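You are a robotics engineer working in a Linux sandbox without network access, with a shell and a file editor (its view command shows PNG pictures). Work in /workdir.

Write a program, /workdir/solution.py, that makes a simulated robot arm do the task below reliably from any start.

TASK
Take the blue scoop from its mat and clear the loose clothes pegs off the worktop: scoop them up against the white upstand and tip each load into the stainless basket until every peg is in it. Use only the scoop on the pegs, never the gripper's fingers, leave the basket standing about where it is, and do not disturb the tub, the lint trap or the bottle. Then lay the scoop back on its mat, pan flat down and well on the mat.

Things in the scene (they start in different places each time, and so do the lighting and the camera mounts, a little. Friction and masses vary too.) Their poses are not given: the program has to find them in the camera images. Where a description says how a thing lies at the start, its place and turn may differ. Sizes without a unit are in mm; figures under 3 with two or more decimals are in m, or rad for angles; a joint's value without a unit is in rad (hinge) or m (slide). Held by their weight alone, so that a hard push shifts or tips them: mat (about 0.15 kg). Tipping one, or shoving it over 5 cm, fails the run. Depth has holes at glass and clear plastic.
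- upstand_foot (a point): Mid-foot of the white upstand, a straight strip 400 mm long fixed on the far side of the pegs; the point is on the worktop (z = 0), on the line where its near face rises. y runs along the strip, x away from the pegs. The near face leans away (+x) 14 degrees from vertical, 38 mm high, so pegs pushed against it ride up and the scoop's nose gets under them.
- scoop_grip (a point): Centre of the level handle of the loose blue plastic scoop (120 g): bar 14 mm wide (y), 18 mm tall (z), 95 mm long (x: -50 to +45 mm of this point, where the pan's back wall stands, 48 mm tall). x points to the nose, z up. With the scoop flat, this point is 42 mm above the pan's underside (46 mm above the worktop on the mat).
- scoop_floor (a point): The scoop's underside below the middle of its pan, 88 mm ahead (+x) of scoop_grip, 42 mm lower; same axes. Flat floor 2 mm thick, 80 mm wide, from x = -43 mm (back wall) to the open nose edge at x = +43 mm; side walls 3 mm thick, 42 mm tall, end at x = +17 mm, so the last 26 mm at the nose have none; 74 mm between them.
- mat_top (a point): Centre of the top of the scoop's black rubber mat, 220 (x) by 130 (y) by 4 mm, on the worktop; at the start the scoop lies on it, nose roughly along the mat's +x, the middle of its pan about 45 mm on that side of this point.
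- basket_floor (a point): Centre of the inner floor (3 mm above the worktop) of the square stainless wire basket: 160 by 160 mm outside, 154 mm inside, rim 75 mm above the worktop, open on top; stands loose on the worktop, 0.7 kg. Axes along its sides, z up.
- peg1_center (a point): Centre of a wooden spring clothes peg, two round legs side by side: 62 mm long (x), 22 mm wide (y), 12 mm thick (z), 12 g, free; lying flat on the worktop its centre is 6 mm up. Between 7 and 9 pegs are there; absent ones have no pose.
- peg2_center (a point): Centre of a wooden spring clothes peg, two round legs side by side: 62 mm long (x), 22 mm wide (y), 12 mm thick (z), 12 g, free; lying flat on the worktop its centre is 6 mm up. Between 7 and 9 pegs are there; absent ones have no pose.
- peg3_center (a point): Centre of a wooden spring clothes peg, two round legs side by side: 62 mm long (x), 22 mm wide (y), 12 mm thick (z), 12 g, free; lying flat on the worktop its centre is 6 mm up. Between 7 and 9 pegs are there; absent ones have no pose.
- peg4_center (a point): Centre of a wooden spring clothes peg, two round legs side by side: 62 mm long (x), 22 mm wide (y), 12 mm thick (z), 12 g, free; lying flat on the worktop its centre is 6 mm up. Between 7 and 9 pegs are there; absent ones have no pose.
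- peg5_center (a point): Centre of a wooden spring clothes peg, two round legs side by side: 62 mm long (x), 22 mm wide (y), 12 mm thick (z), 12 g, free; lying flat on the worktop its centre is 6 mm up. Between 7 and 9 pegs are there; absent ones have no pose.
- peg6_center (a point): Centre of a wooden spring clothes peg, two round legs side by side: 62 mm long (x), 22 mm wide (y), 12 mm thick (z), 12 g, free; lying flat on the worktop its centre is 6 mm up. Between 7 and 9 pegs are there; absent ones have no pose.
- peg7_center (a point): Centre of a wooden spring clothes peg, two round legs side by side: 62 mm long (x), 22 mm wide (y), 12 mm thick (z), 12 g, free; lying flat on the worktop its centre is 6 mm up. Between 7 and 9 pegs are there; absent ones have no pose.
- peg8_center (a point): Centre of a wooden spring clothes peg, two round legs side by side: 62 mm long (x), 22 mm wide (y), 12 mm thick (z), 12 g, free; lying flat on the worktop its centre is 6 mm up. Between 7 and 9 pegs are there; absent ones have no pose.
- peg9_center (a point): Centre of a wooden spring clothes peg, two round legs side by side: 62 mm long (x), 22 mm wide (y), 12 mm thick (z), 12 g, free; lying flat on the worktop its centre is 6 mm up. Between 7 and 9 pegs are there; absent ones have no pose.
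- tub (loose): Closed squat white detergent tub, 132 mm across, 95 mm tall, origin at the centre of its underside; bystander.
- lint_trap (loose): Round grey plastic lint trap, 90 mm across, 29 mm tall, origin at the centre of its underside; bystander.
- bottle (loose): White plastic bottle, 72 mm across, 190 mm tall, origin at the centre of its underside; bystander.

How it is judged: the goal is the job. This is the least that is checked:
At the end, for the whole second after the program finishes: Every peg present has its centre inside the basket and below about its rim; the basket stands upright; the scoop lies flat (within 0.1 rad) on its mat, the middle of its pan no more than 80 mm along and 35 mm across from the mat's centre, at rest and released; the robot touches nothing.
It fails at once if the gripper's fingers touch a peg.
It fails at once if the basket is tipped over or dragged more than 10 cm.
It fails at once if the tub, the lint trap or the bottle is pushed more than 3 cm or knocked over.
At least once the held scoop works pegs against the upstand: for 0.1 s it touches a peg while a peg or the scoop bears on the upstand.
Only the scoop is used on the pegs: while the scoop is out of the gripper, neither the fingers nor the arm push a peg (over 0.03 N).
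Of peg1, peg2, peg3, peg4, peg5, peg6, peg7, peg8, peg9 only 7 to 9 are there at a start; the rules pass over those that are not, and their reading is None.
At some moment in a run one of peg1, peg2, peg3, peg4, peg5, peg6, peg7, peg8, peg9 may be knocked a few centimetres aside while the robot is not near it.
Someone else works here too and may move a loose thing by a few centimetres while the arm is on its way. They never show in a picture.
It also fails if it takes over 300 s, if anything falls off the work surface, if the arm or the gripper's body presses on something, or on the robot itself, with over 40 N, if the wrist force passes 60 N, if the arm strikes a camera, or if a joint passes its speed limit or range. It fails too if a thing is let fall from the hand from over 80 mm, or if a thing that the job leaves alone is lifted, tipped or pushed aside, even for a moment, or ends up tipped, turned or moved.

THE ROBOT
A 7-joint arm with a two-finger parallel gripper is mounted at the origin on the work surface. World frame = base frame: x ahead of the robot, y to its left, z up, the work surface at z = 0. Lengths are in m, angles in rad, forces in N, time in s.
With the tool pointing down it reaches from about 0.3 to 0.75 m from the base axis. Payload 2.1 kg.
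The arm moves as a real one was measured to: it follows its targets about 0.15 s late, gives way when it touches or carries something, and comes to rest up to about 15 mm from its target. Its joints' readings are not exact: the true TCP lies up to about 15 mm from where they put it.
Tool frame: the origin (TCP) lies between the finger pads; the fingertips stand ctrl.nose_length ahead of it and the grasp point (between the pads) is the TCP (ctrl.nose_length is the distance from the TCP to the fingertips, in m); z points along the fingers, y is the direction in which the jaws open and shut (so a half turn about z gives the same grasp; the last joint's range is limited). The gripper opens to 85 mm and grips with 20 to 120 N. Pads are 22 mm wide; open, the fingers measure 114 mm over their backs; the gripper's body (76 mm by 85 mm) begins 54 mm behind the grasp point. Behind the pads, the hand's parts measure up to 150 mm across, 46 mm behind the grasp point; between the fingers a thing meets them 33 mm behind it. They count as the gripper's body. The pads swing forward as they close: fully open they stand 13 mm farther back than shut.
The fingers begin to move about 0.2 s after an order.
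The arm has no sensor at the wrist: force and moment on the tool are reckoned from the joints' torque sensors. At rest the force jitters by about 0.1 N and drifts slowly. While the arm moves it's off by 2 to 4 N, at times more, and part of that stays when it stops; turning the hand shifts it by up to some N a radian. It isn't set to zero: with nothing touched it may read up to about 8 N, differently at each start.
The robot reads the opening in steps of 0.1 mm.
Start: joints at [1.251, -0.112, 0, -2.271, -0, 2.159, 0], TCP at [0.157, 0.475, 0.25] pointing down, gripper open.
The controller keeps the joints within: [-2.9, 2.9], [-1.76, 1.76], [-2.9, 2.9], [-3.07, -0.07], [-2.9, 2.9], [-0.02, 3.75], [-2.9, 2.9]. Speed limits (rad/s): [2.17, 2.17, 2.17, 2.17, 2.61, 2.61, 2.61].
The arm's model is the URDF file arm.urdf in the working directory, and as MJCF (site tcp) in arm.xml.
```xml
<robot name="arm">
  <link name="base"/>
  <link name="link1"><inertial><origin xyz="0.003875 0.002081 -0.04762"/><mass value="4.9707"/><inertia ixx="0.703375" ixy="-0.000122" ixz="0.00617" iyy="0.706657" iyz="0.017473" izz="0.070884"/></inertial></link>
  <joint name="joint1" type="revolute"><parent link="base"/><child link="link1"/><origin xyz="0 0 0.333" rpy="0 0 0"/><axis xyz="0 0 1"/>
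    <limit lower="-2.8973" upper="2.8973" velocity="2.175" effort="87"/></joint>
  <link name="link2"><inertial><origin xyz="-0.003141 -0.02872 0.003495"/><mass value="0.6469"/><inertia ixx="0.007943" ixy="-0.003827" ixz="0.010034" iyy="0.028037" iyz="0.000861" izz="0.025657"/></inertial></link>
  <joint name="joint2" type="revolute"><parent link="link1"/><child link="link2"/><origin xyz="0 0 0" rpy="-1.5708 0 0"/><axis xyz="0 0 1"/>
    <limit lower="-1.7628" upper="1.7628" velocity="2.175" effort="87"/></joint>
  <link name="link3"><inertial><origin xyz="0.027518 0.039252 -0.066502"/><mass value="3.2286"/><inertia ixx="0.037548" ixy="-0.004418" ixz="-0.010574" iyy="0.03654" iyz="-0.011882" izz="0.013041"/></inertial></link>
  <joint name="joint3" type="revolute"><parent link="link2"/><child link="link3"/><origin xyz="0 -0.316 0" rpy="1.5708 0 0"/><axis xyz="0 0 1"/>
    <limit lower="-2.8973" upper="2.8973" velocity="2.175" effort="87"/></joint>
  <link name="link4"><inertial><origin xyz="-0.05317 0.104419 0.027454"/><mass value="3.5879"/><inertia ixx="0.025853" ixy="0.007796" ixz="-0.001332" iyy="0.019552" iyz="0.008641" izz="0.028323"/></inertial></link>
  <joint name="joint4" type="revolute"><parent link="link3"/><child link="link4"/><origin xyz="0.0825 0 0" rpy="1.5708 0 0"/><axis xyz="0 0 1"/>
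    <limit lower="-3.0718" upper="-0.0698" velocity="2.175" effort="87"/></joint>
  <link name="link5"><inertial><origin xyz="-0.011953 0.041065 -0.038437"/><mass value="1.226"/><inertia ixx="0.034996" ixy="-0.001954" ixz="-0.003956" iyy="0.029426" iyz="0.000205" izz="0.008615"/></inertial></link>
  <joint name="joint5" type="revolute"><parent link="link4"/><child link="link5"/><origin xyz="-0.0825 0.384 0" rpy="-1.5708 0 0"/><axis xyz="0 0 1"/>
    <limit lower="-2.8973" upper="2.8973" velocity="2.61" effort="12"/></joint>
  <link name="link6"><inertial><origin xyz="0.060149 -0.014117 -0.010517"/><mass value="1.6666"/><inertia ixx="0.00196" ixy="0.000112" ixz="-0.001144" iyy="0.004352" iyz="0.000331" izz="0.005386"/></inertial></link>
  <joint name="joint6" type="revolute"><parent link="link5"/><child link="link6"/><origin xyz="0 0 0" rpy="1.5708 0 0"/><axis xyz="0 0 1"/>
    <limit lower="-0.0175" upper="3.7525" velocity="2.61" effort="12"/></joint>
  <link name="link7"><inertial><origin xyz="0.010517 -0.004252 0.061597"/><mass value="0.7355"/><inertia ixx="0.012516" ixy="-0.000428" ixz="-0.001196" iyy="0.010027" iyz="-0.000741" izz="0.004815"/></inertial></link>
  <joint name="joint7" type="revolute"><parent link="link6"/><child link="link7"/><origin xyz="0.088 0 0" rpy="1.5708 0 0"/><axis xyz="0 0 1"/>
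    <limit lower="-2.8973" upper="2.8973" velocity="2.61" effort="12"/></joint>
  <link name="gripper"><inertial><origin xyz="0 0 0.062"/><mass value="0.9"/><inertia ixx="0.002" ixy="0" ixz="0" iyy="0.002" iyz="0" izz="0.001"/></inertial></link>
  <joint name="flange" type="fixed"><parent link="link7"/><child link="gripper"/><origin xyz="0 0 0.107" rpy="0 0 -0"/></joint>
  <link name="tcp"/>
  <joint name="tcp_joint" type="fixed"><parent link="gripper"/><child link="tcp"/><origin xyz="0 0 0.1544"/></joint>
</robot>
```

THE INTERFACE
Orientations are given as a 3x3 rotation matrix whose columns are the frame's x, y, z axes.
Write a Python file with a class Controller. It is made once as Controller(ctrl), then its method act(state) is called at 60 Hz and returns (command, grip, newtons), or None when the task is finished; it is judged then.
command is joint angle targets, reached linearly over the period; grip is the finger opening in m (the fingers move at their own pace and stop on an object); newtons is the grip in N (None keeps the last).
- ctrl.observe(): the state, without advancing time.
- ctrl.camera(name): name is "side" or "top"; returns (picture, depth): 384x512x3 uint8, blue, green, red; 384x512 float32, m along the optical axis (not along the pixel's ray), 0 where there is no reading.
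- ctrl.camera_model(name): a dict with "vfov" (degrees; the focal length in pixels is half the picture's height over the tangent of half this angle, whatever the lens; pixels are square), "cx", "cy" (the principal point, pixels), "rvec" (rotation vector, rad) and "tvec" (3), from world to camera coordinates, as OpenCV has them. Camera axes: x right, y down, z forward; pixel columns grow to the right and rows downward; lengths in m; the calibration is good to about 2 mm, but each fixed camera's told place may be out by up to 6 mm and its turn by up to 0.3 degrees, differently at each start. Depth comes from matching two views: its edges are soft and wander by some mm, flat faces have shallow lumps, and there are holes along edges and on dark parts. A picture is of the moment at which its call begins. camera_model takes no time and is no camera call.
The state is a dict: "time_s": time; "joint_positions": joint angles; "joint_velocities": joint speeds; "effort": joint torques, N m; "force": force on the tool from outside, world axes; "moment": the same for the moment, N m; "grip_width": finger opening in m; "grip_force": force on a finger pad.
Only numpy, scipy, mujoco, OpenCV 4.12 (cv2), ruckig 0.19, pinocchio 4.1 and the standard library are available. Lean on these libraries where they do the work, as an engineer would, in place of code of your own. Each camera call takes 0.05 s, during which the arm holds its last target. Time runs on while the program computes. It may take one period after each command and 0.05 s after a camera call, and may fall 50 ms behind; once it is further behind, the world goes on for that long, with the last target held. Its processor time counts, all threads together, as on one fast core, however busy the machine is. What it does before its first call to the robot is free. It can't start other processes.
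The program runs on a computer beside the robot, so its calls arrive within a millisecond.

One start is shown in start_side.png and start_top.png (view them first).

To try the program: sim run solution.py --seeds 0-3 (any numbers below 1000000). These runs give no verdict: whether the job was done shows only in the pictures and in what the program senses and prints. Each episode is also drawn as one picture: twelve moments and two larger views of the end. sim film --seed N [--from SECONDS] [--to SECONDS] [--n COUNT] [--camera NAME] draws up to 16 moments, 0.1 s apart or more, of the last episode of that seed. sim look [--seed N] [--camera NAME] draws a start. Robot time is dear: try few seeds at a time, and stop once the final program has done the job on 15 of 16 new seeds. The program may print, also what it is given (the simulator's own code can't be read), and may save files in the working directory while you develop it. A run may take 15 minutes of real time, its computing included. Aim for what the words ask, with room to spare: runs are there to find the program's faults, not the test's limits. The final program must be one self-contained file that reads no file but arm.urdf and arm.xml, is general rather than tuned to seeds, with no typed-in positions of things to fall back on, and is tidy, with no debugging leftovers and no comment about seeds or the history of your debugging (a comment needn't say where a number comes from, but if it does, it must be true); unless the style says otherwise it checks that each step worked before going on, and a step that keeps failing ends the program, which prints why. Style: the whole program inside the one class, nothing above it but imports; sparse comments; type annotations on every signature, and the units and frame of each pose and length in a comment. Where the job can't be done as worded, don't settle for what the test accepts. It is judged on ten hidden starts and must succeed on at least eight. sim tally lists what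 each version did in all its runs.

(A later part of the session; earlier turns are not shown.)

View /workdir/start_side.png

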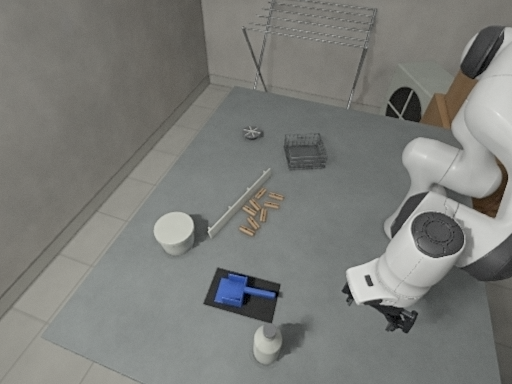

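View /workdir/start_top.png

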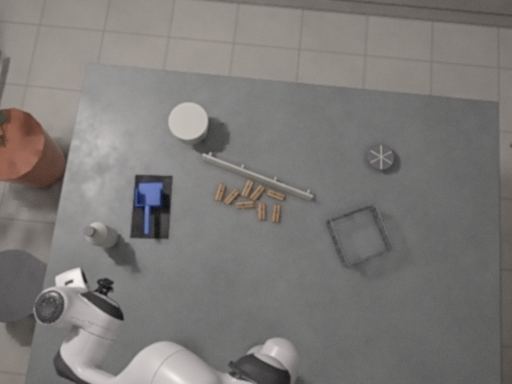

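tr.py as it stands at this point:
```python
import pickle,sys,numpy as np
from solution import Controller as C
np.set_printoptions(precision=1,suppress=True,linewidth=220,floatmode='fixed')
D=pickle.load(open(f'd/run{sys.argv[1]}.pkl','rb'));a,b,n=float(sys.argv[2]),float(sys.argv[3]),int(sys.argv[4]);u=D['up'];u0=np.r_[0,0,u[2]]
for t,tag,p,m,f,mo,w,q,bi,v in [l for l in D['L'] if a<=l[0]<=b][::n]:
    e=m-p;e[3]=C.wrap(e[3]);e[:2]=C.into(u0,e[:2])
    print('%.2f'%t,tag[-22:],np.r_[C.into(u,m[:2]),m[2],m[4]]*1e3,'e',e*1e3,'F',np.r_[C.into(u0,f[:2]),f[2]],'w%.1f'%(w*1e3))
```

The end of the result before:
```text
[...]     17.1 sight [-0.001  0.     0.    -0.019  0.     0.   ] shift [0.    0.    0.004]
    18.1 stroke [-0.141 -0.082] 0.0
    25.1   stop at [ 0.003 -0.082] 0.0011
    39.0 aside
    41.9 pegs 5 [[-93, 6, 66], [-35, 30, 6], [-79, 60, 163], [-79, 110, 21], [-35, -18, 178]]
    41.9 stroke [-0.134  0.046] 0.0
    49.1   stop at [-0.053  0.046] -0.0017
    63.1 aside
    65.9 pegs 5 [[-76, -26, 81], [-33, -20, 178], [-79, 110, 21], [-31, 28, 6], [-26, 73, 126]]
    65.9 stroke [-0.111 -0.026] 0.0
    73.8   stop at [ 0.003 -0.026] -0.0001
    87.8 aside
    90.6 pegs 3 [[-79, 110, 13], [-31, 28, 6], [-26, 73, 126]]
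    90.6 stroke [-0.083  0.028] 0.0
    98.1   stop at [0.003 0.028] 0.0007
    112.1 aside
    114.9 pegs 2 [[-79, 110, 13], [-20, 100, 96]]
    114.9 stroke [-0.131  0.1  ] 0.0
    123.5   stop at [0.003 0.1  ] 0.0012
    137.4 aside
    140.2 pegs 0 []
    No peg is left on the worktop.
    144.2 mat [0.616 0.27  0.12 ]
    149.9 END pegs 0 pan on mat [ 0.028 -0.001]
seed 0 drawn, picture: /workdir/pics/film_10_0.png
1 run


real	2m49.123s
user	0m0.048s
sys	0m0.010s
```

View /workdir/pics/film_10_0.png

```bash
cd /workdir; python tr.py 0 6 28 10; python tr.py 0 45 52 8; cat > sm.py <<'E'
import pickle,sys,numpy as np,collections
np.set_printoptions(precision=2,suppress=True,linewidth=200)
for s in sys.argv[1:]:
    L=pickle.load(open(f'd/run{s}.pkl','rb'))['L'];T=collections.defaultdict(lambda:[0,0,0,0,0,0]);f0=L[0][4]
    for a,b in zip(L,L[1:]):
        r=T[a[1]];r[0]+=b[0]-a[0];f=np.linalg.norm(a[4]-f0);v=abs(a[9])/([2.17]*4+[2.61]*3)
        if f>r[1]:r[1:3]=f,a[0]
        if v.max()>r[3]:r[3:]=v.max(),v.argmax()+1,a[0]
    for k,v in T.items():print(s,k.ljust(45),np.array(v))
E
python sm.py 0
```

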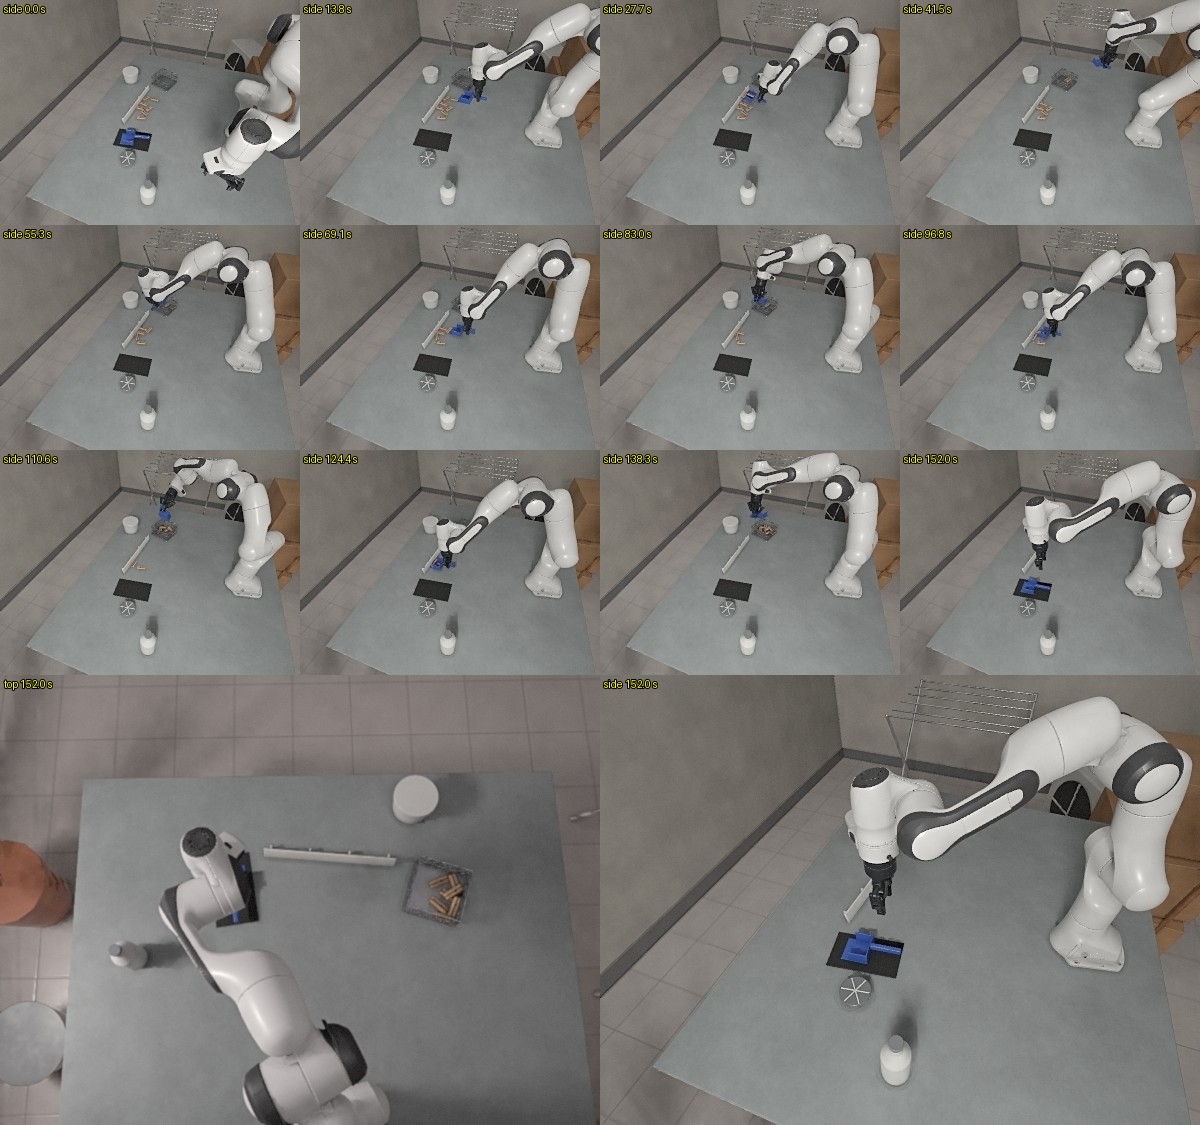

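```text
6.01 take_scoop/move [-27.2 322.4 102.4 -28.5] e [ 10.9   7.6  12.8   5.5 -28.5   5.0] F [ 5.2  1.3 -5.8] w85.0
6.17 take_scoop/move [-31.7 319.8  97.6 -14.8] e [  6.7   4.6  16.1   5.9 -14.8   2.2] F [ 6.2  2.1 -3.2] w85.0
6.34 take_scoop/move [-45.4 311.7  73.9  22.0] e [-6.7 -4.2  7.2  6.6 22.0 -5.4] F [ 4.9  1.6 -3.3] w85.0
6.51 take_scoop/move [-48.7 309.8  47.5  32.0] e [ -9.7  -6.4 -12.7   6.9  32.0  -7.5] F [ 3.6  0.6 -4.1] w85.0
6.67 take_scoop/hold [-41.2 314.5  47.8   9.3] e [ -2.2  -1.7 -12.2   7.4   9.3  -2.9] F [ 2.6  0.8 -5.3] w85.0
6.84 take_scoop/move [-32.2 320.5  61.1 -13.2] e [  6.8   4.3   1.1   6.4 -13.2   1.8] F [ 3.1  1.2 -5.8] w85.0
7.01 take_scoop/move [-30.9 321.4  65.5 -19.0] e [  8.1   5.1   7.0   2.6 -19.0   3.1] F [ 3.2  1.2 -5.1] w85.0
7.17 take_scoop/move [-36.3 317.8  58.8  -7.0] e [ 2.7  1.5  5.7 -0.4 -7.0  0.6] F [ 4.4  2.4 -3.3] w85.0
7.34 take_scoop/move [-45.0 312.5  48.2  12.1] e [-6.0 -3.8  4.0 -1.5 12.1 -3.5] F [ 4.9  1.3 -3.9] w85.0
7.51 take_scoop/move [-47.0 311.3  37.3  16.1] e [-8.1 -5.0  3.0 -1.5 16.1 -4.4] F [ 4.7  1.2 -3.1] w85.0
7.67 take_scoop/move [-44.1 313.0  23.8   5.9] e [-5.2 -3.3 -0.4 -1.5  5.9 -2.3] F [ 4.6  1.5 -3.6] w85.0
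7.84 take_scoop/move [-40.5 315.1  12.9  -2.4] e [-1.6 -1.2 -1.6 -1.4 -2.4 -0.6] F [ 4.7  1.4 -3.6] w85.0
8.01 take_scoop/move [-37.6 316.8   6.2  -4.7] e [ 1.3  0.5 -1.2 -1.4 -4.7 -0.1] F [ 4.6  1.2 -3.4] w85.0
8.18 take_scoop/move [-36.6 317.4   3.3  -3.5] e [ 2.3  1.1 -1.0 -1.4 -3.5 -0.4] F [ 4.9  1.4 -3.4] w85.0
8.34 take_scoop/hold [-36.1 317.7   3.8  -4.5] e [ 2.9  1.4 -0.2 -1.4 -4.5 -0.2] F [ 4.4  1.1 -3.1] w85.0
8.51 take_scoop/hold [-36.0 317.7   3.9  -4.7] e [ 2.9  1.5 -0.1 -1.4 -4.7 -0.1] F [ 4.5  1.1 -3.5] w85.0
8.68 take_scoop/hold [-36.0 317.7   3.9  -4.7] e [ 2.9  1.5 -0.1 -1.4 -4.7 -0.1] F [ 4.3  1.0 -3.5] w85.0
8.84 take_scoop [-36.0 317.7   3.9  -4.7] e [ 2.9  1.5 -0.1 -1.4 -4.7 -0.1] F [ 4.5  1.0 -3.5] w85.0
9.01 take_scoop [-36.0 317.7   3.9  -4.7] e [ 2.9  1.5 -0.1 -1.4 -4.7 -0.1] F [ 4.4  1.0 -3.6] w81.3
9.18 take_scoop [-36.0 317.7   3.9  -4.7] e [ 2.9  1.5 -0.1 -1.4 -4.7 -0.1] F [ 4.4  1.0 -3.5] w67.1
9.34 take_scoop [-36.0 317.7   3.9  -4.7] e [ 2.9  1.5 -0.1 -1.4 -4.7 -0.1] F [ 4.5  1.0 -3.6] w52.6
9.51 take_scoop [-36.0 317.7   3.9  -4.7] e [ 2.9  1.5 -0.1 -1.4 -4.7 -0.1] F [ 4.5  1.1 -3.6] w38.2
9.68 take_scoop [-36.0 317.7   3.9  -4.7] e [ 2.9  1.5 -0.1 -1.4 -4.7 -0.1] F [ 4.3  0.9 -3.5] w23.8
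9.84 take_scoop/hold [-36.0 317.8   4.0  -4.8] e [ 2.9  1.6  0.0 -1.3 -4.8 -0.0] F [ 3.4  0.1 -0.6] w12.6
10.01 take_scoop/hold [-36.0 317.8   4.0  -4.8] e [ 2.9  1.6  0.0 -1.3 -4.8 -0.0] F [ 3.4 -0.0 -0.8] w12.6
10.18 take_scoop/hold [-36.0 317.8   4.0  -4.8] e [ 2.9  1.6  0.0 -1.3 -4.8 -0.0] F [ 3.5  0.0 -0.8] w12.6
10.34 take_scoop/hold [-36.0 317.8   4.0  -4.8] e [ 2.9  1.6  0.0 -1.3 -4.8 -0.0] F [ 3.5  0.0 -0.9] w12.6
10.51 take_scoop/move [-36.0 317.8   4.0  -4.8] e [ 2.9  1.6 -0.2 -1.3 -4.8 -0.0] F [ 3.4  0.1 -0.8] w12.6
10.68 take_scoop/move [-35.9 317.9   4.2  -5.2] e [ 3.0  1.6 -5.3 -1.3 -5.2  0.0] F [ 4.8  0.6 -4.3] w12.6
10.84 take_scoop/move [-33.7 319.2  12.3 -12.6] e [  5.2   3.0 -14.4  -1.3 -12.6   1.7] F [ 4.4  1.2 -7.4] w12.6
11.01 take_scoop/move [-32.9 319.7  44.7 -14.8] e [  6.0   3.5  -9.5  -1.3 -14.8   2.3] F [ 5.0  1.3 -9.0] w12.6
11.18 take_scoop/move [-37.6 317.0  91.8  -8.1] e [ 1.4  0.8  7.6 -1.4 -8.1  1.0] F [ 3.9  0.5 -6.5] w12.6
11.34 take_scoop/move [-44.6 312.9 123.6   1.5] e [-5.6 -3.3 13.0 -1.4  1.5 -0.9] F [ 3.0  0.9 -6.3] w12.6
11.51 take_scoop/move [-46.9 311.4 131.3   5.4] e [-8.0 -4.9  5.4 -1.7  5.4 -1.8] F [ 4.3  1.4 -7.6] w12.6
11.68 take_scoop/move [-47.1 311.0 129.6   7.7] e [-8.1 -5.2 -0.3 -2.0  7.7 -2.0] F [ 3.5  0.7 -6.2] w12.6
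12.35 ar_pegs/calibrate/move [-40.7 314.9 124.2   8.5] e [-1.4 -0.6 -5.8 -1.3  8.2 -1.6] F [ 3.4  0.2 -6.1] w12.6
12.52 ar_pegs/calibrate/move [-39.6 313.3 124.4   8.1] e [ 4.7 10.7 -5.6  9.2  2.9 -1.6] F [ 3.5  2.0 -6.4] w12.6
12.68 ar_pegs/calibrate/move [-40.6 289.8 121.2  20.2] e [18.2 24.6 -8.8 20.1  0.8 -4.2] F [ 5.8  4.7 -6.4] w12.6
12.85 ar_pegs/calibrate/move [-61.8 223.3 119.3  53.4] e [ 19.0  15.1 -10.7  11.9  12.4 -11.3] F [ 6.6  3.0 -5.9] w12.6
13.02 ar_pegs/calibrate/move [-103.6  142.1  124.5   81.3] e [  0.9  -5.1  -5.5  -0.0  17.2 -15.3] F [ 5.7 -0.9 -6.4] w12.6
13.18 ar_pegs/calibrate/move [-140.5   84.3  131.5   88.0] e [-12.4  -2.3   1.5   0.9   0.9  -9.6] F [ 4.1  1.0 -4.9] w12.6
13.35 ar_pegs/calibrate/move [-161.4   36.0  131.2   93.9] e [-13.3   1.1   1.2  -1.5 -12.9  -2.4] F [ 2.7  0.4 -5.4] w12.6
13.52 ar_pegs/calibrate/move [-164.1   -2.7  132.2   92.7] e [ -5.0  -9.2   2.2 -13.6 -24.8   4.6] F [ 3.5  0.0 -4.9] w12.6
13.68 ar_pegs/calibrate/move [-161.1   -8.8  134.7   88.8] e [  0.5  -8.8   4.7 -12.9 -31.2   8.7] F [ 3.3 -1.7 -6.3] w12.6
13.85 ar_pegs/calibrate/move [-159.0    7.5  136.8   94.4] e [  2.6   7.5   7.7  15.2 -25.6   6.3] F [ 4.1 -0.6 -5.0] w12.6
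14.02 ar_pegs/calibrate/move [-160.5   12.5  128.6  115.0] e [ 1.1 12.5 12.0 24.3 -5.0  5.2] F [ 4.8  0.8 -3.2] w12.6
14.18 ar_pegs/calibrate/move [-168.7    4.8   98.8  154.7] e [-7.1  4.8 12.3 10.2 34.7  4.8] F [ 4.6  0.0 -2.0] w12.6
14.35 ar_pegs/calibrate/move [-171.5   -3.0   48.9  160.1] e [-9.8 -3.0 -3.3 -4.9 40.1  3.5] F [ 4.5 -0.6 -5.3] w12.6
14.52 ar_pegs/calibrate/move [-168.5   -3.2    8.6  144.9] e [ -6.9  -3.2 -21.4  -6.6  24.9   1.5] F [ 3.8 -1.1 -6.5] w12.6
14.68 ar_pegs/calibrate/move [-158.9    0.8    4.5  120.8] e [  2.7   0.8 -20.5  -3.4   0.8   2.2] F [ 2.4 -0.7 -8.8] w12.6
14.85 ibrate/touch_down/hold [-144.8    3.5   26.6   83.7] e [ 16.8   3.5   1.6  -1.5 -36.3   5.8] F [ 4.9 -0.8 -7.1] w12.6
15.02 s/calibrate/touch_down [-150.4    2.8   38.7   90.7] e [ 11.2   2.8  15.0  -2.1 -29.3   6.1] F [ 6.0 -0.2 -5.7] w12.6
15.18 s/calibrate/touch_down [-164.8    0.6   31.4  114.1] e [-3.2  0.6 10.1 -2.6 -5.9  3.3] F [ 4.9 -0.6 -4.9] w12.6
15.35 s/calibrate/touch_down [-173.1   -0.5   22.9  131.4] e [-11.5  -0.5   4.2  -0.6  11.4  -0.2] F [ 5.1 -1.0 -4.5] w12.6
15.52 s/calibrate/touch_down [-173.0   -0.6   16.6  139.3] e [-11.4  -0.6   0.4   0.7  19.3  -1.9] F [ 3.1 -1.4 -4.7] w12.6
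15.68 s/calibrate/touch_down [-164.9   -0.0   12.8  130.6] e [-3.3 -0.0 -1.0  0.7 10.6 -1.6] F [ 4.3 -0.6 -5.3] w12.6
15.85 s/calibrate/touch_down [-159.9    0.3    8.7  124.2] e [ 1.7  0.3 -2.5  0.6  4.2 -1.4] F [ 3.8 -0.4 -5.1] w12.6
16.02 s/calibrate/touch_down [-159.1    0.3    6.7  122.1] e [ 2.6  0.3 -2.1  0.5  2.1 -1.4] F [ 3.9  0.2 -5.0] w12.6
16.18 s/calibrate/touch_down [-158.9    0.1    6.6  121.6] e [ 2.7  0.1  0.4  0.0  1.6 -1.4] F [ 4.0  0.2 -4.9] w12.6
16.35 s/calibrate/touch_down [-160.3   -0.7    5.1  121.5] e [ 1.3 -0.7  1.4 -1.1  1.5 -1.5] F [ 4.2  0.2 -4.5] w12.6
16.52 s/calibrate/touch_down [-162.3   -1.1    2.0  120.9] e [-0.6 -1.1  0.7 -1.4  0.9 -1.6] F [ 5.0  0.3 -4.9] w12.6
16.68 s/calibrate/touch_down [-162.4   -1.2   -1.0  119.4] e [-0.8 -1.2  0.3 -1.5 -0.6 -1.7] F [ 4.6  0.5 -5.0] w12.6
16.85 s/calibrate/touch_down [-162.0   -1.1   -3.4  117.8] e [-0.4 -1.1  0.4 -1.4 -2.2 -1.7] F [ 3.9  0.4 -3.6] w12.6
17.02 s/calibrate/touch_down [-160.8   -0.5   -3.7  113.9] e [ 0.8 -0.5  2.6 -0.5 -6.1 -1.4] F [ 3.8 -0.4 -2.9] w12.6
17.48 ar_pegs/calibrate/move [-160.8    0.3   -0.7  109.7] e [  2.1   0.2   2.3   0.5 -10.3  -0.7] F [ 2.8 -0.6 -0.1] w12.6
17.65 ar_pegs/calibrate/move [-160.4    0.4   -0.4  109.0] e [  2.6   0.2  -5.7   0.5 -11.0  -0.7] F [ 2.5 -0.8 -1.5] w12.6
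17.82 ar_pegs/calibrate/move [-156.3    0.6    5.7  105.7] e [  6.6   0.5 -15.6   0.2 -14.3  -0.1] F [ 3.3  0.3 -8.5] w12.6
17.98 ar_pegs/calibrate/move [-155.7    0.6   26.4  113.2] e [ 7.2  0.4 -3.2 -0.2 -6.8  0.4] F [ 5.5 -0.3 -6.5] w12.6
18.15 clear_pegs/stroke/move [-160.8    0.1   41.9  118.6] e [ 2.0  0.3 11.9 -0.4 -1.4  0.6] F [ 6.5  0.2 -4.9] w12.6
18.32 clear_pegs/stroke/move [-171.0   -2.8   35.7  133.7] e [-10.9   7.7   5.7  -4.3  13.7  -0.7] F [ 5.5  0.5 -5.8] w12.6
18.48 clear_pegs/stroke/move [-169.9  -25.5   32.1  138.0] e [-17.4  12.7   2.1 -17.4  18.0  -1.4] F [ 4.0  2.6 -5.6] w12.6
18.65 clear_pegs/stroke/move [-153.1  -73.7   33.2  121.9] e [ -8.5  -6.1   3.2 -20.9   1.9  -0.3] F [ 3.7  0.5 -5.7] w12.6
18.82 clear_pegs/stroke/move [-139.2 -105.2   29.4  117.9] e [  1.8 -24.1  -0.6 -13.0  -2.1   2.2] F [ 3.7 -2.3 -5.7] w12.6
18.98 clear_pegs/stroke/move [-135.2  -88.0   22.4  126.6] e [ 5.5 -6.0 -7.5 19.6  6.6  6.1] F [ 4.0 -2.9 -7.2] w12.6
19.15 clear_pegs/stroke/move [-134.3  -64.3   21.4  128.7] e [ 6.4 17.7 -3.1 40.4  8.7  4.1] F [ 6.0 -0.0 -5.6] w12.6
19.32 clear_pegs/stroke/move [-140.7  -69.3   16.1  131.0] e [ 0.0 12.7  1.6 23.4 11.0  2.0] F [ 5.3  1.3 -5.6] w12.6
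19.48 clear_pegs/stroke/move [-146.1  -83.9   10.1  123.5] e [-5.4 -1.9 -1.9 -2.4  3.5 -1.4] F [ 4.3  0.3 -6.4] w12.6
19.65 stroke/touch_down/hold [-143.5  -86.9   11.5  114.3] e [-2.8 -4.9 -0.5 -7.4 -5.7 -2.8] F [ 4.2  1.1 -5.6] w12.6
19.82 pegs/stroke/touch_down [-140.5  -85.9   13.5  109.5] e [  0.2  -3.9   3.5  -5.3 -10.5  -3.0] F [ 4.1 -0.2 -5.7] w12.6
19.98 pegs/stroke/touch_down [-140.5  -82.0   12.5  111.0] e [ 0.2 -0.0  5.0 -0.4 -9.0 -2.2] F [ 4.5 -0.7 -4.9] w12.6
20.15 pegs/stroke/touch_down [-142.1  -80.1    7.4  119.4] e [-1.4  1.9  2.4  2.1 -0.6 -1.1] F [ 5.1  0.3 -4.1] w12.6
20.32 pegs/stroke/touch_down [-141.9  -80.1    1.6  124.9] e [-1.2  1.9 -0.9  2.2  4.9 -0.5] F [ 4.4  0.1 -3.8] w12.6
20.48 pegs/stroke/touch_down [-138.7  -81.0    0.7  119.2] e [ 2.0  1.0  0.7  1.1 -0.8 -0.9] F [ 4.3  0.4 -2.7] w12.6
20.65 pegs/stroke/touch_down [-138.1  -82.1    0.2  117.1] e [ 2.6 -0.1  2.7 -0.8 -2.9 -1.0] F [ 4.1  1.0 -1.3] w12.6
20.82 clear_pegs/stroke [-137.5  -82.8   -0.9  115.1] e [ 3.0 -0.8  3.6 -2.0 -4.9 -1.1] F [3.4 1.1 1.7] w12.6
20.98 clear_pegs/stroke [-136.8  -83.0   -1.2  113.0] e [-0.5 -1.0  3.3 -2.2 -7.0 -1.2] F [2.9 0.6 2.3] w12.6
21.15 clear_pegs/stroke [-132.0  -82.7    0.7  107.2] e [ -3.8  -0.7   5.2  -1.1 -12.8  -1.5] F [ 2.8 -0.1 -2.8] w12.6
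21.32 clear_pegs/stroke [-119.9  -82.1    0.1  100.1] e [ -0.0  -0.1   4.6   1.7 -19.9  -1.7] F [ 1.5  0.9 -1.1] w12.6
21.48 clear_pegs/stroke [-106.8  -82.2   -0.4   97.2] e [  4.7  -0.2   4.1   3.3 -22.8  -1.7] F [1.8 1.1 0.3] w12.6
21.65 clear_pegs/stroke [-99.8 -82.7  -0.3 109.1] e [  3.4  -0.7   4.2   2.5 -10.9  -1.0] F [ 2.2  0.9 -0.7] w12.6
21.82 clear_pegs/stroke [-95.2 -82.9  -0.5 120.4] e [-0.4 -0.9  4.0  0.8  0.4 -0.4] F [2.2 1.2 0.2] w12.6
21.98 clear_pegs/stroke [-88.7 -83.0  -0.6 122.8] e [-2.1 -1.0  3.9 -0.2  2.8 -0.2] F [1.2 0.8 1.4] w12.6
22.15 clear_pegs/stroke [-80.2 -82.8  -0.5 121.2] e [-2.0 -0.8  4.0 -0.1  1.2 -0.4] F [1.3 0.5 1.2] w12.6
22.32 clear_pegs/stroke [-71.2 -81.8  -0.4 119.9] e [-1.3  0.2  4.1  0.8 -0.1 -0.9] F [1.4 0.5 1.2] w12.6
22.48 clear_pegs/stroke [-62.4 -80.9  -0.4 119.6] e [-0.8  1.1  4.1  2.2 -0.4 -1.2] F [1.4 0.6 1.5] w12.6
22.65 clear_pegs/stroke [-54.1 -80.8  -0.2 120.1] e [-0.9  1.2  4.3  3.1  0.1 -1.2] F [1.5 0.2 1.1] w12.6
22.82 clear_pegs/stroke [-46.1 -81.3  -0.1 120.5] e [-1.2  0.7  4.4  1.5  0.5 -0.4] F [1.8 1.1 1.1] w12.6
22.98 clear_pegs/stroke [-37.8 -81.9  -0.1 120.2] e [-1.3  0.1  4.4 -0.7  0.2 -0.0] F [1.6 0.3 1.8] w12.6
23.15 clear_pegs/stroke [-29.5 -82.1   0.1 120.3] e [-1.0 -0.1  4.6 -1.3  0.3 -0.2] F [ 1.7 -0.4  1.3] w12.6
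23.32 clear_pegs/stroke [-22.0 -81.9   0.1 121.0] e [ 0.2  0.1  4.6 -0.7  1.0 -0.3] F [1.4 0.2 1.7] w12.6
23.48 clear_pegs/stroke [-16.9 -82.0   0.1 121.6] e [ 0.5  0.0  4.6 -0.2  1.6 -0.4] F [1.3 0.5 2.0] w12.6
23.65 clear_pegs/stroke [-14.1 -82.2   0.2 122.4] e [-0.5 -0.2  4.7 -0.2  2.4 -0.4] F [ 1.0 -0.4  1.6] w12.6
23.82 clear_pegs/stroke [-11.4 -82.3   0.4 122.0] e [-1.2 -0.3  4.9 -0.0  2.0 -0.5] F [ 1.0 -0.4  1.2] w12.6
23.98 clear_pegs/stroke [ -8.2 -82.3   0.5 120.7] e [-1.2 -0.3  5.0  0.3  0.7 -0.6] F [ 1.0 -0.3  0.8] w12.6
24.15 clear_pegs/stroke [ -4.4 -82.2   0.4 119.7] e [-0.8 -0.2  4.9  0.8 -0.3 -0.8] F [ 1.6 -0.3  0.9] w12.6
24.32 clear_pegs/stroke [ -0.6 -82.1   0.4 119.2] e [-0.3 -0.1  4.9  1.2 -0.8 -0.7] F [ 1.7 -0.7  1.1] w12.6
24.48 clear_pegs/stroke [  2.8 -82.0   0.4 119.9] e [-0.3 -0.0  4.9  1.3 -0.1 -0.5] F [-0.8 -0.3  3.0] w12.6
24.65 clear_pegs/stroke [  2.8 -82.0   0.6 127.4] e [-3.6  0.0  5.1  0.6  7.4  0.0] F [-1.2 -0.4  2.4] w12.6
24.82 clear_pegs/stroke [  2.9 -82.0   0.6 134.2] e [-6.9 -0.0  5.1 -0.4 14.2  0.2] F [-4.4 -0.2  3.5] w12.6
24.98 clear_pegs/stroke [  3.1 -82.1   0.9 140.5] e [-9.5 -0.1  5.4 -0.9 20.5  0.5] F [-7.7 -0.3  4.6] w12.6
25.15 _pegs/stroke/lift_load [  3.3 -82.1   1.2 144.9] e [-9.7 -0.1  5.7 -1.0 24.9  0.7] F [-9.9 -0.2  4.9] w12.6
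25.32 _pegs/stroke/lift_load [  2.9 -82.1   0.9 145.6] e [-10.2  -0.1   5.4  -1.0  25.6   0.7] F [-4.4 -0.5  3.1] w12.6
25.48 _pegs/stroke/lift_load [  2.6 -82.0   0.2 137.1] e [-10.4   0.0   4.7  -0.9  17.1   0.3] F [-2.8 -0.7  5.2] w12.6
25.65 /stroke/lift_load/move [  3.4 -81.8   1.7 115.2] e [ 0.3  0.1  0.5 -0.8 -4.2 -0.9] F [ 1.8 -1.1  0.4] w12.6
25.82 /stroke/lift_load/move [  3.6 -81.8   1.8 103.5] e [ 0.4  0.1 -0.3 -0.7 -5.3 -1.6] F [ 1.7 -1.0  0.9] w12.6
25.98 /stroke/lift_load/move [  4.0 -81.7   2.3  88.2] e [ 0.6  0.2 -2.5 -1.1 10.2 -2.0] F [ 2.8 -1.0  0.4] w12.6
26.15 /stroke/lift_load/move [  4.8 -81.7   3.4  49.3] e [ 0.9  0.2 -5.5 -4.2 18.1 -2.0] F [ 5.0 -0.8 -2.7] w12.6
26.32 /stroke/lift_load/move [  4.5 -83.1   6.3  -6.1] e [  0.2  -1.2  -7.0 -11.2  12.6  -1.9] F [ 5.0 -0.8 -4.8] w12.6
26.48 /stroke/lift_load/move [  3.7 -84.9  15.2 -64.0] e [ -1.0  -3.0  -2.6 -14.1   4.8  -2.1] F [ 4.9 -1.0 -5.6] w12.6
26.65 /stroke/lift_load/move [   3.0  -84.5   25.2 -118.0] e [-2.2 -2.6  3.0 -8.5  0.8 -1.8] F [ 4.7 -1.1 -6.0] w12.6
26.82 /stroke/lift_load/move [   2.3  -84.2   30.1 -166.4] e [-3.3 -2.3  3.6 -2.4  0.9 -2.5] F [ 5.3 -1.2 -4.6] w12.6
26.98 /stroke/lift_load/move [   1.8  -85.2   32.8 -207.9] e [-4.2 -3.3  3.3  0.6 -4.8 -4.0] F [ 4.3 -1.0 -4.5] w12.6
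27.15 /stroke/lift_load/move [   2.7  -84.2   35.7 -229.9] e [ -3.4  -2.3   4.8   1.8 -11.6  -2.5] F [ 4.3 -1.2 -4.8] w12.6
27.32 /stroke/lift_load/move [   3.5  -81.4   36.4 -232.5] e [ -2.6   0.6   5.3   3.3 -12.5   0.0] F [ 4.4 -1.5 -5.5] w12.6
27.48 /stroke/lift_load/move [   5.2  -80.2   36.7 -234.2] e [ -0.1   1.7   3.8   5.2 -11.6  -0.1] F [ 3.9 -1.3 -4.9] w12.6
27.65 /stroke/lift_load/move [   6.2  -80.3   36.4 -234.7] e [ 4.8  1.6 -6.7  4.7  2.1  0.1] F [ 3.6 -1.0 -4.9] w12.6
27.82 /stroke/lift_load/move [   6.2  -81.9   42.8 -242.9] e [ 12.6  -0.0 -20.4  -4.1  22.0   3.6] F [ 5.1 -0.7 -7.7] w12.6
27.98 /stroke/lift_load/move [  -2.4  -84.0   72.7 -281.3] e [ 13.6  -2.1 -15.2  -8.6  18.1   5.0] F [ 4.9 -1.0 -6.5] w12.6
45.00 clear_pegs/stroke/move [-140.1   45.5   -2.8  114.3] e [ -5.8  -0.5 -19.3   0.4  -5.7  -0.6] F [-1.8 -1.0  5.4] w12.6
45.13 clear_pegs/stroke/move [-120.3   48.7   -1.4   89.8] e [ 14.0   2.7 -13.6  -0.1 -30.2   3.9] F [ 5.4 -1.4 -6.9] w12.6
45.27 stroke/touch_down/hold [-114.9   49.2    5.2   90.8] e [ 19.4   3.2  -6.8  -0.4 -29.2   5.7] F [ 5.1 -0.9 -7.9] w12.6
45.40 stroke/touch_down/hold [-121.3   47.7   10.2  111.4] e [13.0  1.7 -1.8 -0.3 -8.6  3.5] F [ 5.3 -0.9 -6.8] w12.6
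45.53 pegs/stroke/touch_down [-130.1   46.7   14.3  126.4] e [4.2 0.7 4.3 0.2 6.4 1.4] F [ 6.0 -0.8 -6.4] w12.6
45.67 pegs/stroke/touch_down [-139.6   46.0   12.0  136.0] e [-5.3  0.0  4.0  1.7 16.0 -0.7] F [ 4.9 -0.6 -5.6] w12.6
45.80 pegs/stroke/touch_down [-146.2   45.0    7.4  146.4] e [-11.9  -1.0   1.4   2.0  26.4  -3.0] F [ 4.8 -0.4 -5.4] w12.6
45.93 pegs/stroke/touch_down [-145.2   44.5    7.6  141.5] e [-10.9  -1.5   3.6   0.9  21.5  -2.6] F [ 4.1  0.4 -5.2] w12.6
46.07 pegs/stroke/touch_down [-140.2   44.8    7.6  126.4] e [-5.9 -1.2  5.6  0.4  6.4 -0.7] F [ 3.2 -0.1 -4.8] w12.6
46.20 pegs/stroke/touch_down [-137.1   45.0    3.2  116.8] e [-2.8 -1.0  3.2  0.0 -3.2  0.2] F [ 3.7 -0.6 -4.3] w12.6
46.33 pegs/stroke/touch_down [-135.5   45.0   -2.5  114.1] e [-1.2 -1.0 -0.5 -0.3 -5.9 -0.0] F [ 2.6 -0.5 -2.3] w12.6
46.47 clear_pegs/stroke [-131.2   45.7   -2.5  108.1] e [  1.5  -0.3  -0.2  -0.3 -11.9   0.8] F [ 2.3 -0.9 -3.8] w12.6
46.60 clear_pegs/stroke [-127.0   46.5   -1.1  103.4] e [  0.7   0.5   1.2  -0.2 -16.6   1.7] F [ 2.4 -1.1 -5.6] w12.6
46.73 clear_pegs/stroke [-120.0   47.7   -1.4   99.2] e [  0.9   1.7   0.8  -0.1 -20.8   2.4] F [ 2.4 -1.1 -5.4] w12.6
46.87 clear_pegs/stroke [-110.6   48.7   -2.2   95.6] e [  3.7   2.7   0.0  -1.2 -24.4   2.8] F [ 3.1 -0.3 -3.1] w12.6
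47.00 clear_pegs/stroke [-103.4   48.3   -2.5  101.3] e [  4.2   2.3  -0.3  -2.1 -18.7   1.9] F [ 2.6  0.2 -2.6] w12.6
47.13 clear_pegs/stroke [-98.9  47.1  -2.5 112.1] e [ 2.1  1.1 -0.2 -1.9 -7.9  1.3] F [ 2.6  1.1 -2.7] w12.6
47.27 clear_pegs/stroke [-94.7  45.5  -2.6 120.3] e [-0.4 -0.5 -0.3 -1.8  0.3  1.1] F [ 1.8  1.2 -1.7] w12.6
47.40 clear_pegs/stroke [-89.4  44.6  -2.6 123.2] e [-1.7 -1.4 -0.4 -2.3  3.2  1.3] F [ 1.6  0.4 -1.2] w12.6
47.53 clear_pegs/stroke [-83.0  44.7  -2.6 122.9] e [-2.0 -1.3 -0.3 -3.0  2.9  1.6] F [ 2.0 -0.4 -1.8] w12.6
47.67 clear_pegs/stroke [-76.1  45.3  -2.5 121.7] e [-1.8 -0.7 -0.3 -3.4  1.7  2.1] F [ 1.9 -0.7 -1.1] w12.6
47.80 clear_pegs/stroke [-68.9  46.2  -2.5 120.2] e [-1.3  0.2 -0.2 -3.4  0.2  3.2] F [ 1.5 -0.8 -1.3] w12.6
47.93 clear_pegs/stroke [-62.0  46.8  -2.3 119.9] e [-1.0  0.8 -0.1 -3.3 -0.1  4.7] F [ 2.5 -0.1 -1.1] w12.6
48.07 clear_pegs/stroke [-55.4  47.0  -2.2 120.4] e [-1.1  1.0  0.1 -3.2  0.4  6.1] F [ 2.7 -0.3 -1.3] w12.6
48.20 clear_pegs/stroke [-54.1  46.9  -3.1 133.0] e [-4.9  0.9 -0.9 -3.3 13.0  5.3] F [-4.0 -0.2  3.0] w12.6
48.33 clear_pegs/stroke [-53.7  46.7  -2.0 140.5] e [-8.7  0.7  0.2 -1.8 20.5  3.4] F [-4.6 -0.2  1.0] w12.6
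48.47 clear_pegs/stroke [-53.5  46.5  -2.3 146.3] e [-10.8   0.5  -0.1  -0.4  26.3   1.6] F [-8.4  0.3  3.1] w12.6
48.60 clear_pegs/stroke [-53.1  46.4  -2.1 147.4] e [-10.7   0.4   0.2   0.4  27.4   0.8] F [-10.6   0.3   3.6] w12.6
48.73 clear_pegs/stroke [-52.9  46.4  -1.9 147.0] e [-9.7  0.4  0.4  1.1 27.0  0.3] F [-12.1   0.5   3.9] w12.6
48.87 clear_pegs/stroke [-52.7  46.3  -1.7 146.6] e [-8.0  0.3  0.5  1.6 26.6 -0.1] F [-12.8   0.6   4.1] w12.6
49.00 clear_pegs/stroke [-52.6  46.3  -1.7 146.5] e [-6.0  0.3  0.6  2.1 26.5 -0.5] F [-13.2   0.9   3.9] w12.6
49.13 _pegs/stroke/lift_load [-52.5  46.3  -1.6 146.2] e [-4.7  0.3  0.6  2.5 26.2 -0.7] F [-14.3   0.7   4.6] w12.6
49.27 _pegs/stroke/lift_load [-52.4  46.3  -1.5 144.3] e [-4.6  0.3  0.8  2.4 24.3 -0.6] F [-13.4   1.0   3.8] w12.6
49.40 _pegs/stroke/lift_load [-52.1  45.9  -0.3 127.0] e [-4.3 -0.1  1.9  3.4  7.0  0.2] F [-6.0  0.2 -1.0] w12.6
49.53 _pegs/stroke/lift_load [-52.2  45.4   0.4 105.1] e [ -4.3  -0.6   2.7   6.5 -14.9   0.1] F [-1.2 -0.1 -4.6] w12.6
49.67 /stroke/lift_load/move [-52.1  45.2   1.1  95.2] e [  0.1  -0.0   0.4   7.6 -24.5   0.4] F [ 0.4 -0.1 -5.7] w12.6
49.80 /stroke/lift_load/move [-45.4  46.1   6.1  77.5] e [  6.7   0.9   4.9   8.3 -36.4   2.3] F [ 3.9 -0.5 -5.9] w12.6
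49.93 /stroke/lift_load/move [-43.4  46.5   8.3  73.5] e [  8.6   1.2   5.4   8.4 -22.5   2.9] F [ 3.9 -1.2 -5.8] w12.6
50.07 /stroke/lift_load/move [-45.0  46.3   6.8  71.9] e [6.7 1.1 1.2 7.7 6.8 3.0] F [ 5.8 -0.5 -5.1] w12.6
50.20 /stroke/lift_load/move [-48.1  46.3   4.5  50.5] e [ 3.2  1.0 -4.5  4.9 24.2  2.4] F [ 6.2 -0.7 -5.0] w12.6
50.33 /stroke/lift_load/move [-51.7  46.8   5.7   9.5] e [-0.8  1.5 -6.9  3.0 23.2  1.2] F [ 6.3 -0.6 -4.9] w12.6
50.47 /stroke/lift_load/move [-53.8  47.4  12.1 -40.5] e [-3.2  2.2 -4.0  2.1 13.3  1.7] F [ 6.1 -0.4 -5.4] w12.6
50.60 /stroke/lift_load/move [-54.1  47.6  20.9 -90.4] e [-3.8  2.4  1.3  1.7  3.3  3.4] F [ 5.8 -0.3 -5.9] w12.6
50.73 /stroke/lift_load/move [ -53.7   48.7   27.7 -135.1] e [-3.8  3.5  4.6  2.2 -1.3  5.5] F [ 5.6 -0.8 -5.5] w12.6
50.87 /stroke/lift_load/move [ -53.5   50.2   31.3 -173.4] e [-3.9  5.0  4.8  3.3 -1.7  6.4] F [ 5.3 -0.6 -4.8] w12.6
51.00 /stroke/lift_load/move [ -53.9   49.9   34.5 -205.8] e [-4.6  4.6  5.5  3.8 -5.5  4.9] F [ 5.2 -0.3 -4.4] w12.6
51.13 /stroke/lift_load/move [ -53.7   47.3   36.5 -225.8] e [ -4.5   2.1   6.2   2.4 -10.0   2.1] F [ 4.0  0.1 -4.4] w12.6
51.27 /stroke/lift_load/move [ -52.9   43.5   35.6 -231.5] e [ -3.7  -1.8   4.9  -1.3 -11.6  -0.6] F [ 3.9  0.8 -4.1] w12.6
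51.40 /stroke/lift_load/move [ -51.3   41.6   33.7 -230.5] e [ -2.1  -3.6   2.9  -3.9 -10.3  -1.1] F [ 3.4  0.2 -4.5] w12.6
51.53 /stroke/lift_load/move [ -47.8   42.2   33.2 -232.4] e [ 2.3 -3.1  0.0 -3.8 -9.0 -0.8] F [ 3.5  0.3 -4.5] w12.6
51.67 /stroke/lift_load/move [ -46.7   43.9   33.4 -233.5] e [ 6.6 -1.4 -7.9 -1.9  1.2 -0.0] F [ 3.7 -0.6 -4.7] w12.6
51.80 /stroke/lift_load/move [ -47.0   47.3   37.1 -237.9] e [ 12.0   2.1 -18.9   1.8  17.3   1.9] F [ 5.8 -1.1 -6.8] w12.6
51.93 /stroke/lift_load/move [ -52.2   50.0   54.8 -259.2] e [ 14.1   4.8 -20.3   5.4  22.6   1.1] F [ 5.9 -1.1 -7.8] w12.6
0 take_scoop/move                               [ 9.46  6.18 10.99  0.43  4.    4.17]
0 take_scoop/hold                               [1.3  5.43 9.82 0.07 6.   6.59]
0 take_scoop                                    [1.   3.37 8.97 0.   4.   9.24]
0 clear_pegs/calibrate/move                     [ 3.96  6.76 12.8   0.58  4.   12.95]
0 clear_pegs/calibrate/touch_down/hold          [ 0.2   6.11 14.92  0.14  2.   14.85]
0 clear_pegs/calibrate/touch_down               [ 2.17  5.62 14.95  0.12  2.   14.95]
0 clear_pegs/stroke/move                        [ 14.64  13.71 118.14   0.52   1.    91.69]
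0 clear_pegs/stroke/touch_down/hold             [ 1.    6.27 45.27  0.13  6.   45.35]
0 clear_pegs/stroke/touch_down                  [ 4.73  6.34 45.43  0.11  6.   45.42]
0 clear_pegs/stroke                             [17.87 17.17 49.03  0.13  4.   95.46]
0 clear_pegs/stroke/lift_load                   [ 2.5  19.21 49.2   0.12  6.   49.43]
0 clear_pegs/stroke/lift_load/move              [16.17  7.26 25.57  0.4   2.   52.12]
0 clear_pegs/tip_load/move                      [49.75 10.98 38.13  0.92  5.   29.52]
0 clear_pegs/tip_load/hold                      [ 1.5   8.5  85.08  0.04  3.   85.07]
0 clear_pegs/inspect/stand_aside/move           [ 14.     9.82  63.75   0.8    4.   114.16]
0 return_scoop/move                             [  6.97  68.08 145.14   0.53   1.   141.19]
0 return_scoop/touch_down/hold                  [  0.2    5.09 145.34   0.07   4.   145.31]
0 return_scoop/touch_down                       [  1.28   4.66 145.79   0.04   4.   145.74]
0 return_scoop                                  [  0.67   6.07 146.86   0.02   2.   146.79]
0 return_scoop/hold                             [  0.5    3.1  147.47   0.     4.   147.46]
```

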